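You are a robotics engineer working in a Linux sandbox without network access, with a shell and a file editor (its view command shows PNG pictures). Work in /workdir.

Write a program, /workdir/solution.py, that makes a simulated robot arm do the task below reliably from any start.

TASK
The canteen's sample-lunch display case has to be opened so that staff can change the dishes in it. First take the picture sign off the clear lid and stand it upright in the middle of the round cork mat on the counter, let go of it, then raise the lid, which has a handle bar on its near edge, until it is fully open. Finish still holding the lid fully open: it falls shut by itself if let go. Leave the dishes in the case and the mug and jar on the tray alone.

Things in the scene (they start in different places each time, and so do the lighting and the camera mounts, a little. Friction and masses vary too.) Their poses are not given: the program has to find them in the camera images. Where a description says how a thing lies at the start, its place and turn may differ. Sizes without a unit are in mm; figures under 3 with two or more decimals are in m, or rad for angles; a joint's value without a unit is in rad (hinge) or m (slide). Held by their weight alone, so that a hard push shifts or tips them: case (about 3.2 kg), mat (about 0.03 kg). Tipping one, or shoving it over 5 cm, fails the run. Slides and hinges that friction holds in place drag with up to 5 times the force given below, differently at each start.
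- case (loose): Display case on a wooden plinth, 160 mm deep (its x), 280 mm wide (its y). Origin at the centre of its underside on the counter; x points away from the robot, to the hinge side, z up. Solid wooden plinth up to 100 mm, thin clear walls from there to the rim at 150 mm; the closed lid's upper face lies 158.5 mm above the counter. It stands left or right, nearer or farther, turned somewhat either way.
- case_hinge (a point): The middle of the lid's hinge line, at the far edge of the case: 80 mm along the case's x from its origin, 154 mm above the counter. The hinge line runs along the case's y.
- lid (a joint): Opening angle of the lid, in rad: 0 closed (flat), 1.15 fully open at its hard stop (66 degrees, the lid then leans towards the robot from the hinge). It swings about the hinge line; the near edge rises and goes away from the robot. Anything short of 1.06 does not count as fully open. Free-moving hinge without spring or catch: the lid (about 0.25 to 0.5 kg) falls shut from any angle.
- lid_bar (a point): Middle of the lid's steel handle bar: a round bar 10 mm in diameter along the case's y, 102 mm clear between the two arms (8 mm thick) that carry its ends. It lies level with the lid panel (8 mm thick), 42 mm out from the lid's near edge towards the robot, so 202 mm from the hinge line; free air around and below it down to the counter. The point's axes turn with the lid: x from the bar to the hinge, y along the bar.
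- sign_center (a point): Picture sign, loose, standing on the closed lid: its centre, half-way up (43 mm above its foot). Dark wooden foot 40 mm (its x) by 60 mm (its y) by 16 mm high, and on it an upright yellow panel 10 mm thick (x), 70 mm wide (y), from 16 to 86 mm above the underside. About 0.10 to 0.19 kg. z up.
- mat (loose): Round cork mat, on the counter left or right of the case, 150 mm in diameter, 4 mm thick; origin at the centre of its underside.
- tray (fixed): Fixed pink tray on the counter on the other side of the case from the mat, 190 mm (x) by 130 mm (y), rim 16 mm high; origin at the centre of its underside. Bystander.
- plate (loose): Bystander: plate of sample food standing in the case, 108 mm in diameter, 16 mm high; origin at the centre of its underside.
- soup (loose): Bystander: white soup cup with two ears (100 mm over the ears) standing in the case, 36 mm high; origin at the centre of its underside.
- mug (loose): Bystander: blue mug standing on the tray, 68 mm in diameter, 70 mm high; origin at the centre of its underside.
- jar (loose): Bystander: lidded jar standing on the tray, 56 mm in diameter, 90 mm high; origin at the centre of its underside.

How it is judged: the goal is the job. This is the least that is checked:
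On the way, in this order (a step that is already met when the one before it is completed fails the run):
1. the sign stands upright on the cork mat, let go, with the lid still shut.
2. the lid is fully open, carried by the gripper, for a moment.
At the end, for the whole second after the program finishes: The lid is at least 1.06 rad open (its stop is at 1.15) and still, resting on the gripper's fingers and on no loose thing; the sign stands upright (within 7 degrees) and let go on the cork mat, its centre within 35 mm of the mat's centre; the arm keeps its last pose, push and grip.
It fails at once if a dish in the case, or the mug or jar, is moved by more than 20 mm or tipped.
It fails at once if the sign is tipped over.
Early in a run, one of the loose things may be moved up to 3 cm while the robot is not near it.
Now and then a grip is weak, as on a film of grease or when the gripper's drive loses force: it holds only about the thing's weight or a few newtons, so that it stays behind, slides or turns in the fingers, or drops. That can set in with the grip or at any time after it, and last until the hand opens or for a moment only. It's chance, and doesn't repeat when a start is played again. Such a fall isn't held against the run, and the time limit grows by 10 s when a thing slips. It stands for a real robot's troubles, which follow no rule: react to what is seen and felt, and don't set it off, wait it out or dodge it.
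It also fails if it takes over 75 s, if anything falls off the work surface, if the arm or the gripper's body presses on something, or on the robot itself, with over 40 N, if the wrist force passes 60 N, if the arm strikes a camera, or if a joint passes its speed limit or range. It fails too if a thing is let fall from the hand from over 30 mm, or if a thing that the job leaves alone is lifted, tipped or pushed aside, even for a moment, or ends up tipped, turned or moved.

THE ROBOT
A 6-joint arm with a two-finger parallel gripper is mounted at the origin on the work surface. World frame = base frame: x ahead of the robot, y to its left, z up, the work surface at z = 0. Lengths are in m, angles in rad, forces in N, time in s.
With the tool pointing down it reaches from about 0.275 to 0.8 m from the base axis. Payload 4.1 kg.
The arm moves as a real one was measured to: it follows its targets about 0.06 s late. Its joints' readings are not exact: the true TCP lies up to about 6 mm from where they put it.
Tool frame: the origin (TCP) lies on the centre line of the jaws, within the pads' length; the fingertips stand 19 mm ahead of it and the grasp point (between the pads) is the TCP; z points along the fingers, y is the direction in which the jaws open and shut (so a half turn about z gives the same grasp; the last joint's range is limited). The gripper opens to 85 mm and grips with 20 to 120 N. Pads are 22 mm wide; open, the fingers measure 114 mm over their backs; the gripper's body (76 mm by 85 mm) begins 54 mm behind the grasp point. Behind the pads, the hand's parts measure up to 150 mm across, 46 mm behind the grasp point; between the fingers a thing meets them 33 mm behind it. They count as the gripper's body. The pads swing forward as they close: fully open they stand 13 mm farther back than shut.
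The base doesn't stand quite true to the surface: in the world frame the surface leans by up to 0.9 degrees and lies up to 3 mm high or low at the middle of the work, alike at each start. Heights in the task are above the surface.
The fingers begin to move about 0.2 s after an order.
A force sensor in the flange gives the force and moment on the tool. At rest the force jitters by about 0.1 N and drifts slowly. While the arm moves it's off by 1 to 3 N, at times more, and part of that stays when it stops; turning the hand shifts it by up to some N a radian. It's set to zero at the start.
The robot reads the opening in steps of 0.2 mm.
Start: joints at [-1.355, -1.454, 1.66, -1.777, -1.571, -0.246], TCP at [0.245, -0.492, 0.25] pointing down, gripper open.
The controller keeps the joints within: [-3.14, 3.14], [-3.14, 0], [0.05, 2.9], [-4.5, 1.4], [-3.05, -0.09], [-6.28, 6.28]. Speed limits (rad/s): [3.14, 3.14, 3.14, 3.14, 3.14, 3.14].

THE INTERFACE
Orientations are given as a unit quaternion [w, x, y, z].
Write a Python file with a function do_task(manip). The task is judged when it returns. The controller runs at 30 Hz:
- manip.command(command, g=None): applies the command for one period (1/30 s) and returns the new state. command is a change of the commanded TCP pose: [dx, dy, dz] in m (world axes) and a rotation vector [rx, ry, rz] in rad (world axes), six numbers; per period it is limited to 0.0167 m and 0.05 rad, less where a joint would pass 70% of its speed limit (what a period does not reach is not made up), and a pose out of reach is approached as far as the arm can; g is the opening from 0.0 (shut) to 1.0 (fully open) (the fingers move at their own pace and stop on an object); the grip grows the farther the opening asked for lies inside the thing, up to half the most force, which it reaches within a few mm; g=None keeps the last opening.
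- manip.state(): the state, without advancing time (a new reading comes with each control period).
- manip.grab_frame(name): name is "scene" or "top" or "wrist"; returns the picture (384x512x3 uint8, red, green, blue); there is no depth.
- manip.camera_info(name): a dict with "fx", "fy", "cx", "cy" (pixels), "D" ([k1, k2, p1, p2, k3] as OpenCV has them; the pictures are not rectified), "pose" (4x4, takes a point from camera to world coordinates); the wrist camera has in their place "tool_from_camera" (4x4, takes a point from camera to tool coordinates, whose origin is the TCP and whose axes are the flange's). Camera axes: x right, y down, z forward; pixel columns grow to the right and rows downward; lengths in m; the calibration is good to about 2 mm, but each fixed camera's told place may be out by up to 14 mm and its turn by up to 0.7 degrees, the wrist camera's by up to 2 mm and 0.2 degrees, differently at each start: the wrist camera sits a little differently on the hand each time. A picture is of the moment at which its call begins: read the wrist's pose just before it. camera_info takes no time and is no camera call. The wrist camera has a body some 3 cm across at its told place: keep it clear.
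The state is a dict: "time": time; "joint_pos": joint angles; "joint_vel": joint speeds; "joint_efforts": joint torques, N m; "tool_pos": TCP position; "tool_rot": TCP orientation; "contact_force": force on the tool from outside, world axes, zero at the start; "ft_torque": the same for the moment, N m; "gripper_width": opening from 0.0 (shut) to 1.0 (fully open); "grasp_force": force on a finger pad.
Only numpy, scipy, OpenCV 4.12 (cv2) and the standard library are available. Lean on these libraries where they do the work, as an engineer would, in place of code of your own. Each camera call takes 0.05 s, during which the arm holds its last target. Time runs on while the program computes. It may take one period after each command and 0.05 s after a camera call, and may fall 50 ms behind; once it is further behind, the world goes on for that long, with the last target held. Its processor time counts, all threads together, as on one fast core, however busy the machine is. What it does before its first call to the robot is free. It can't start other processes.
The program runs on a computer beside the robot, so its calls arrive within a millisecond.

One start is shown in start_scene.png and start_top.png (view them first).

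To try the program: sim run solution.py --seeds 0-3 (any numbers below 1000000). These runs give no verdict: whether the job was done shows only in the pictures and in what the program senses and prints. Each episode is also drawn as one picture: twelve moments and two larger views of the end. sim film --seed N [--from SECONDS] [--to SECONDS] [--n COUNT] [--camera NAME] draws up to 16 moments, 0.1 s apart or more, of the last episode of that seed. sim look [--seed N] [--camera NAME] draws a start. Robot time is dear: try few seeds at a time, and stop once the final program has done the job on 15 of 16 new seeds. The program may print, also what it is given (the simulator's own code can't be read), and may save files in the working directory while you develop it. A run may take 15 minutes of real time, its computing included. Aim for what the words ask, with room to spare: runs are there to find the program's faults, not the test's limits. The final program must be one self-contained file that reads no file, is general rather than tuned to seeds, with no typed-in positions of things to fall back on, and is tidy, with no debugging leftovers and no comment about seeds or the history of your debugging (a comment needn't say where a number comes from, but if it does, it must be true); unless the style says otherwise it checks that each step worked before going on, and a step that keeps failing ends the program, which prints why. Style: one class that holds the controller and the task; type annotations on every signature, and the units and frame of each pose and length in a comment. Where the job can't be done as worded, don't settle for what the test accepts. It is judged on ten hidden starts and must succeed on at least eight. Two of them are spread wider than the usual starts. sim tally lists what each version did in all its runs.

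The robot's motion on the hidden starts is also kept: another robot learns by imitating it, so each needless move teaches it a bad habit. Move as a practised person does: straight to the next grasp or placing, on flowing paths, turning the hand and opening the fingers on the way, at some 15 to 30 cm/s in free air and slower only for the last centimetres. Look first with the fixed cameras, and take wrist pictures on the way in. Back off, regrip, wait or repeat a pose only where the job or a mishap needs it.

View /workdir/start_scene.png

View /workdir/start_top.png

```bash
cd /workdir; ls -la; sim --help; which sim; nproc; python3 -c "import cv2,scipy,numpy;print(cv2.__version__,scipy.__version__,numpy.__version__)"; python3 --version
```

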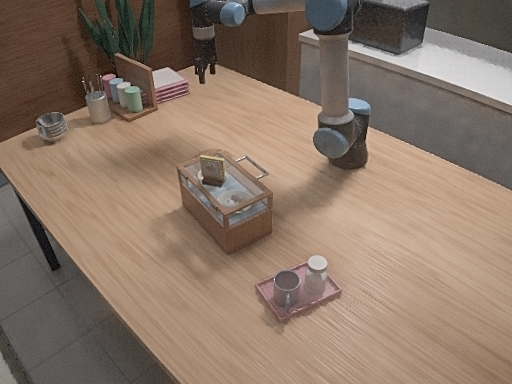

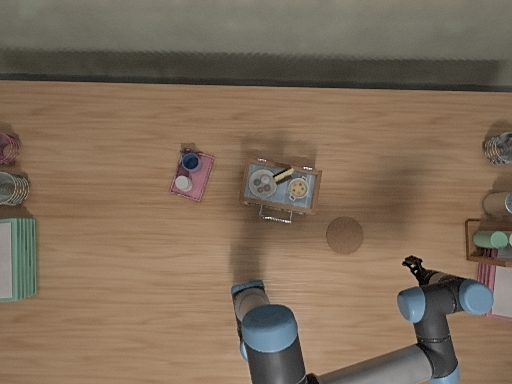

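```text
total 552
drwxr-xr-x  3 agent agent   4096 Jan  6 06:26 .
drwxr-xr-x 23 root  root    4096 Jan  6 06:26 ..
drwxr-xr-x  2 agent agent   4096 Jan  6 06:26 pics
-rw-r--r--  1 agent agent 295042 Jan  1  1970 start_scene.png
-rw-r--r--  1 agent agent 253220 Jan  1  1970 start_top.png
usage: sim [-h] {run,look,film,tally} ...

positional arguments:
  {run,look,film,tally}

options:
  -h, --help            show this help message and exit
/bin/sim
4
4.12.0 1.16.1 2.3.5
Python 3.13.15
```

```bash
cd /workdir; for c in run look film tally; do sim $c --help; done; ls pics; sim tally
```

```text
usage: sim run [-h] [--seeds SEEDS] [--film] program

positional arguments:
  program

options:
  -h, --help     show this help message and exit
  --seeds SEEDS
  --film
usage: sim look [-h] [--seed SEED] [--camera CAMERA]

options:
  -h, --help       show this help message and exit
  --seed SEED
  --camera CAMERA
usage: sim film [-h] [--seed SEED] [--from START] [--to STOP] [--n N]
                [--camera CAMERA]

options:
  -h, --help       show this help message and exit
  --seed SEED
  --from START
  --to STOP
  --n N
  --camera CAMERA
usage: sim tally [-h] [program]

positional arguments:
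  program

options:
  -h, --help  show this help message and exit
no runs yet
```

```bash
cd /workdir; for s in 0 1 2 3 4 5; do sim look --seed $s; done; sim look --seed 0 --camera wrist; ls -la pics
```

```text
picture: /workdir/pics/look_1.png
picture: /workdir/pics/look_2.png
picture: /workdir/pics/look_3.png
picture: /workdir/pics/look_4.png
picture: /workdir/pics/look_5.png
picture: /workdir/pics/look_6.png
picture: /workdir/pics/look_7.png
total 1964
drwxr-xr-x 2 agent agent   4096 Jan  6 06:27 .
drwxr-xr-x 3 agent agent   4096 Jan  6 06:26 ..
-rw-r--r-- 1 agent agent 288253 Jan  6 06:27 look_1.png
-rw-r--r-- 1 agent agent 293323 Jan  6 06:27 look_2.png
-rw-r--r-- 1 agent agent 289152 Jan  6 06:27 look_3.png
-rw-r--r-- 1 agent agent 288994 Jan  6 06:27 look_4.png
-rw-r--r-- 1 agent agent 296458 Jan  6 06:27 look_5.png
-rw-r--r-- 1 agent agent 295702 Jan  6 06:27 look_6.png
-rw-r--r-- 1 agent agent 235316 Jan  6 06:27 look_7.png
```

```bash
cd /workdir; python3 -c "
import cv2,numpy as np
im=[cv2.imread(f'pics/look_{i}.png') for i in range(1,8)]
print([i.shape for i in im])
im+= [im[0]*0]*2
cv2.imwrite('m.png',np.vstack([np.hstack(im[i*3:i*3+3]) for i in range(3)]))"
```

View /workdir/m.png

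```text
[(384, 512, 3), (384, 512, 3), (384, 512, 3), (384, 512, 3), (384, 512, 3), (384, 512, 3), (384, 512, 3)]
```

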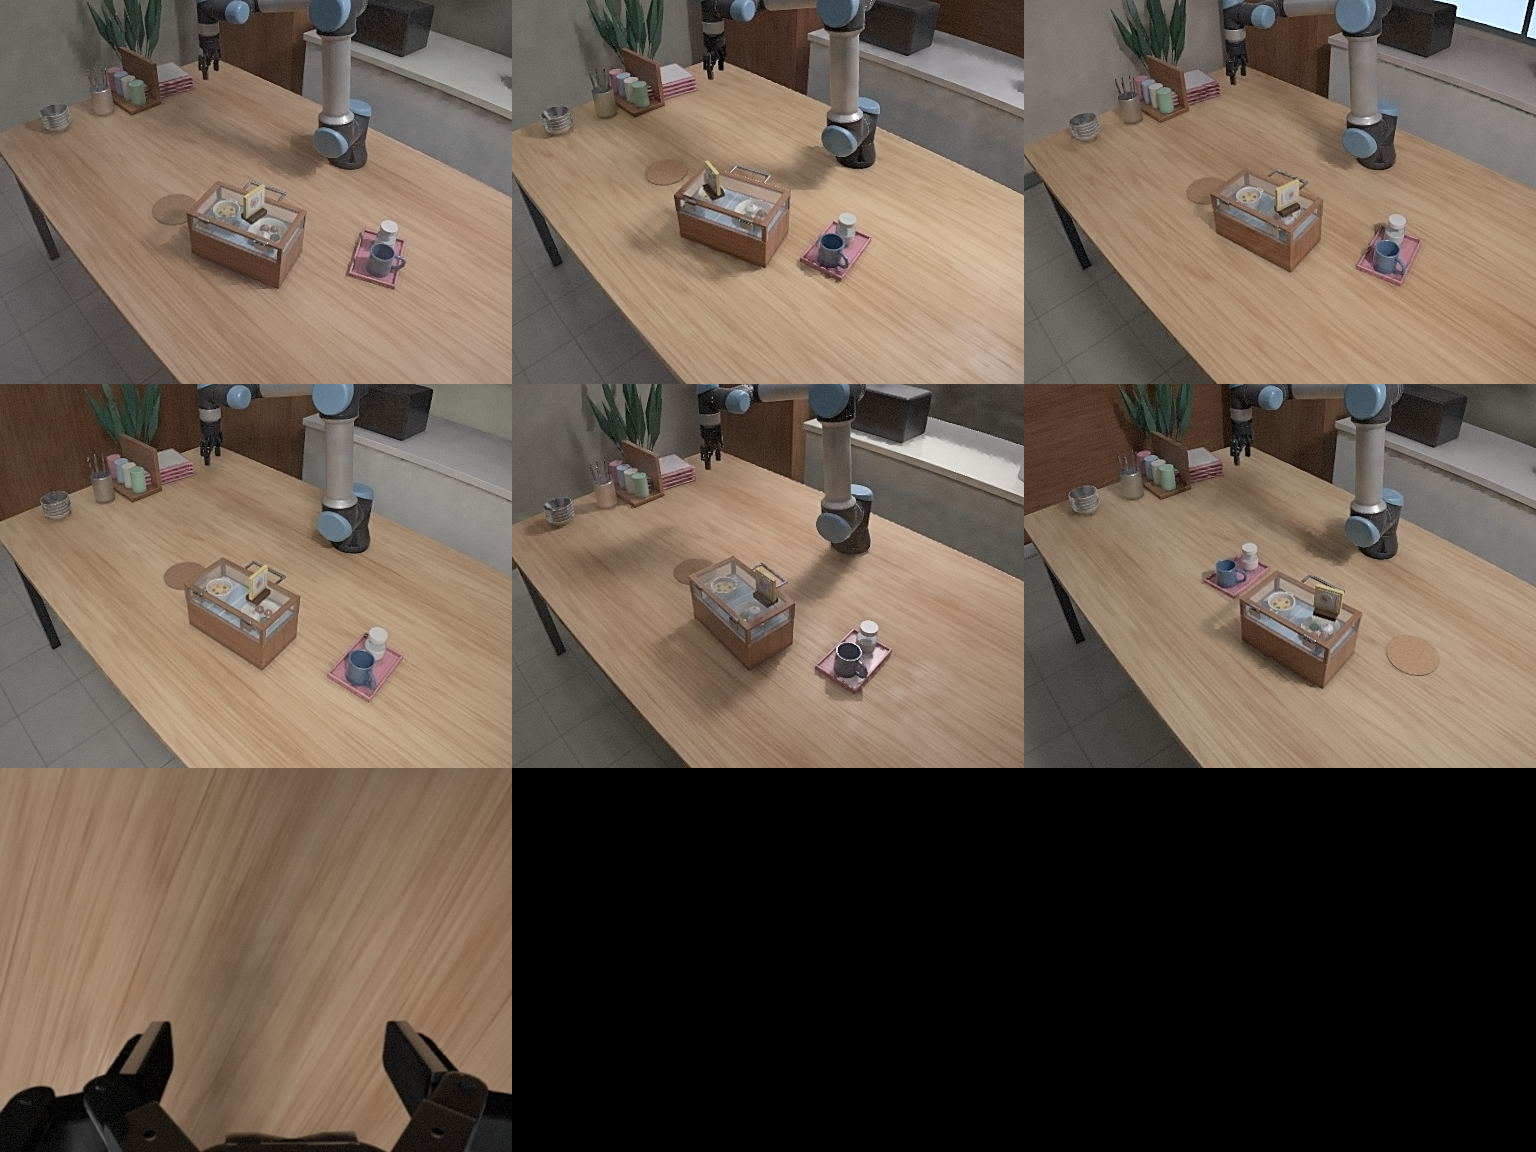

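```bash
cd /workdir; mkdir -p d; cat > probe0.py <<'E'
import numpy as np, pickle, time
def do_task(manip):
    s=manip.state()
    out={'s':s}
    for c in ('top','scene','wrist'):
        out[c]=manip.grab_frame(c); out[c+'_i']=manip.camera_info(c)
    import os
    n=len([f for f in os.listdir('/workdir/d') if f.startswith('p0_')])
    pickle.dump(out,open(f'/workdir/d/p0_{time.time_ns()}.pkl','wb'))
    np.set_printoptions(precision=4,suppress=True)
    print(s)
    for c in ('top','scene','wrist'): print(c,out[c+'_i'])
E
time sim run probe0.py --seeds 0-1; ls d
for s in $(seq 0 15); do sim look --seed $s --camera top; done | tail -1
```

```text
seed 0: ran (1.45 s)
  peaks (forces smoothed over 0.04 s; joint_speed as a share of its limit): {'wrist_N': 0.01, 'joint_speed': 0.0}
  printed:
    {'time': 0.0, 'joint_pos': array([-1.3551, -1.4535,  1.66  , -1.7773, -1.5708, -0.2462]), 'joint_vel': array([ 0.0018, -0.0007, -0.0037, -0.001 , -0.0035, -0.0002]), 'joint_efforts': array([ -0.119 , -28.1013, -22.6496,  -2.5184,  -0.0109,   0.0018]), 'tool_pos': array([ 0.245 , -0.4924,  0.2503]), 'tool_rot': array([-0.    ,  0.8502, -0.5265, -0.    ]), 'contact_force': array([0., 0., 0.]), 'ft_torque': array([-0.0001, -0.0013,  0.0008]), 'grasp_force': 0.0, 'gripper_width': 1.0001405152224825}
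    top {'fx': 314.7338925260092, 'fy': 314.7338925260092, 'cx': 255.59732321225, 'cy': 192.7981871994584, 'D': array([-0.0002,  0.    ,  0.    ,  0.    ,  0.    ]), 'pose': array([[-0.013 , -0.9937,  0.1115,  0.4069],
           [-0.9999,  0.0126, -0.005 ,  0.015 ],
           [ 0.0036, -0.1115, -0.9938,  1.2719],
           [ 0.    ,  0.    ,  0.    ,  1.    ]])}
    scene {'fx': 429.4241034301577, 'fy': 429.4241034301577, 'cx': 249.65385331933152, 'cy': 195.18901012904888, 'D': array([-0.1544,  0.    ,  0.    ,  0.    ,  0.    ]), 'pose': array([[-0.7309,  0.4329, -0.5276,  1.1674],
           [ 0.6825,  0.4718, -0.5583,  0.7229],
           [ 0.0073, -0.7681, -0.6403,  0.9283],
           [ 0.    ,  0.    ,  0.    ,  1.    ]])}
    wrist {'fx': 363.00853233631426, 'fy': 363.00853233631426, 'cx': 261.3688770117601, 'cy': 187.12143479666352, 'D': array([-0.0717,  0.    ,  0.    ,  0.    ,  0.    ]), 'tool_from_camera': array([[-0.001 , -0.9567, -0.291 ,  0.074 ],
           [ 1.    , -0.001 , -0.0001, -0.0054],
           [-0.0002, -0.291 ,  0.9567, -0.1238],
           [ 0.    ,  0.    ,  0.    ,  1.    ]])}
seed 1: ran (1.45 s)
  peaks (forces smoothed over 0.04 s; joint_speed as a share of its limit): {'wrist_N': 0.01, 'joint_speed': 0.0}
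  printed:
    {'time': 0.0, 'joint_pos': array([-1.3551, -1.4535,  1.66  , -1.7773, -1.5708, -0.2461]), 'joint_vel': array([-0.0004,  0.0009, -0.0032,  0.0002,  0.0028,  0.0027]), 'joint_efforts': array([ -0.118 , -28.1073, -22.6473,  -2.5177,  -0.0057,   0.0043]), 'tool_pos': array([ 0.2451, -0.4924,  0.2503]), 'tool_rot': array([-0.    ,  0.8502, -0.5265,  0.    ]), 'contact_force': array([0., 0., 0.]), 'ft_torque': array([0.0148, 0.0099, 0.0056]), 'grasp_force': 0.0, 'gripper_width': 1.0001405152224825}
    top {'fx': 314.7338925260092, 'fy': 314.7338925260092, 'cx': 255.59732321225, 'cy': 192.7981871994584, 'D': array([-0.0002,  0.    ,  0.    ,  0.    ,  0.    ]), 'pose': array([[-0.0197, -0.9924,  0.1216,  0.3794],
           [-0.9998,  0.0203,  0.0037,  0.0286],
           [-0.0061, -0.1215, -0.9926,  1.2864],
           [ 0.    ,  0.    ,  0.    ,  1.    ]])}
    scene {'fx': 429.4241034301577, 'fy': 429.4241034301577, 'cx': 249.65385331933152, 'cy': 195.18901012904888, 'D': array([-0.1544,  0.    ,  0.    ,  0.    ,  0.    ]), 'pose': array([[-0.718 ,  0.4417, -0.538 ,  1.174 ],
           [ 0.6961,  0.4567, -0.554 ,  0.7037],
           [ 0.0009, -0.7722, -0.6353,  0.8824],
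           [ 0.    ,  0.    ,  0.    ,  1.    ]])}
    wrist {'fx': 363.00853233631426, 'fy': 363.00853233631426, 'cx': 261.3688770117601, 'cy': 187.12143479666352, 'D': array([-0.0717,  0.    ,  0.    ,  0.    ,  0.    ]), 'tool_from_camera': array([[-0.001 , -0.9567, -0.291 ,  0.074 ],
           [ 1.    , -0.001 , -0.0001, -0.0054],
           [-0.0002, -0.291 ,  0.9567, -0.1238],
           [ 0.    ,  0.    ,  0.    ,  1.    ]])}
2 run
p0_1799216856049039810.pkl
p0_1799216856076089619.pkl
picture: /workdir/pics/look_23.png

real	0m2.216s
user	0m0.027s
sys	0m0.010s
```

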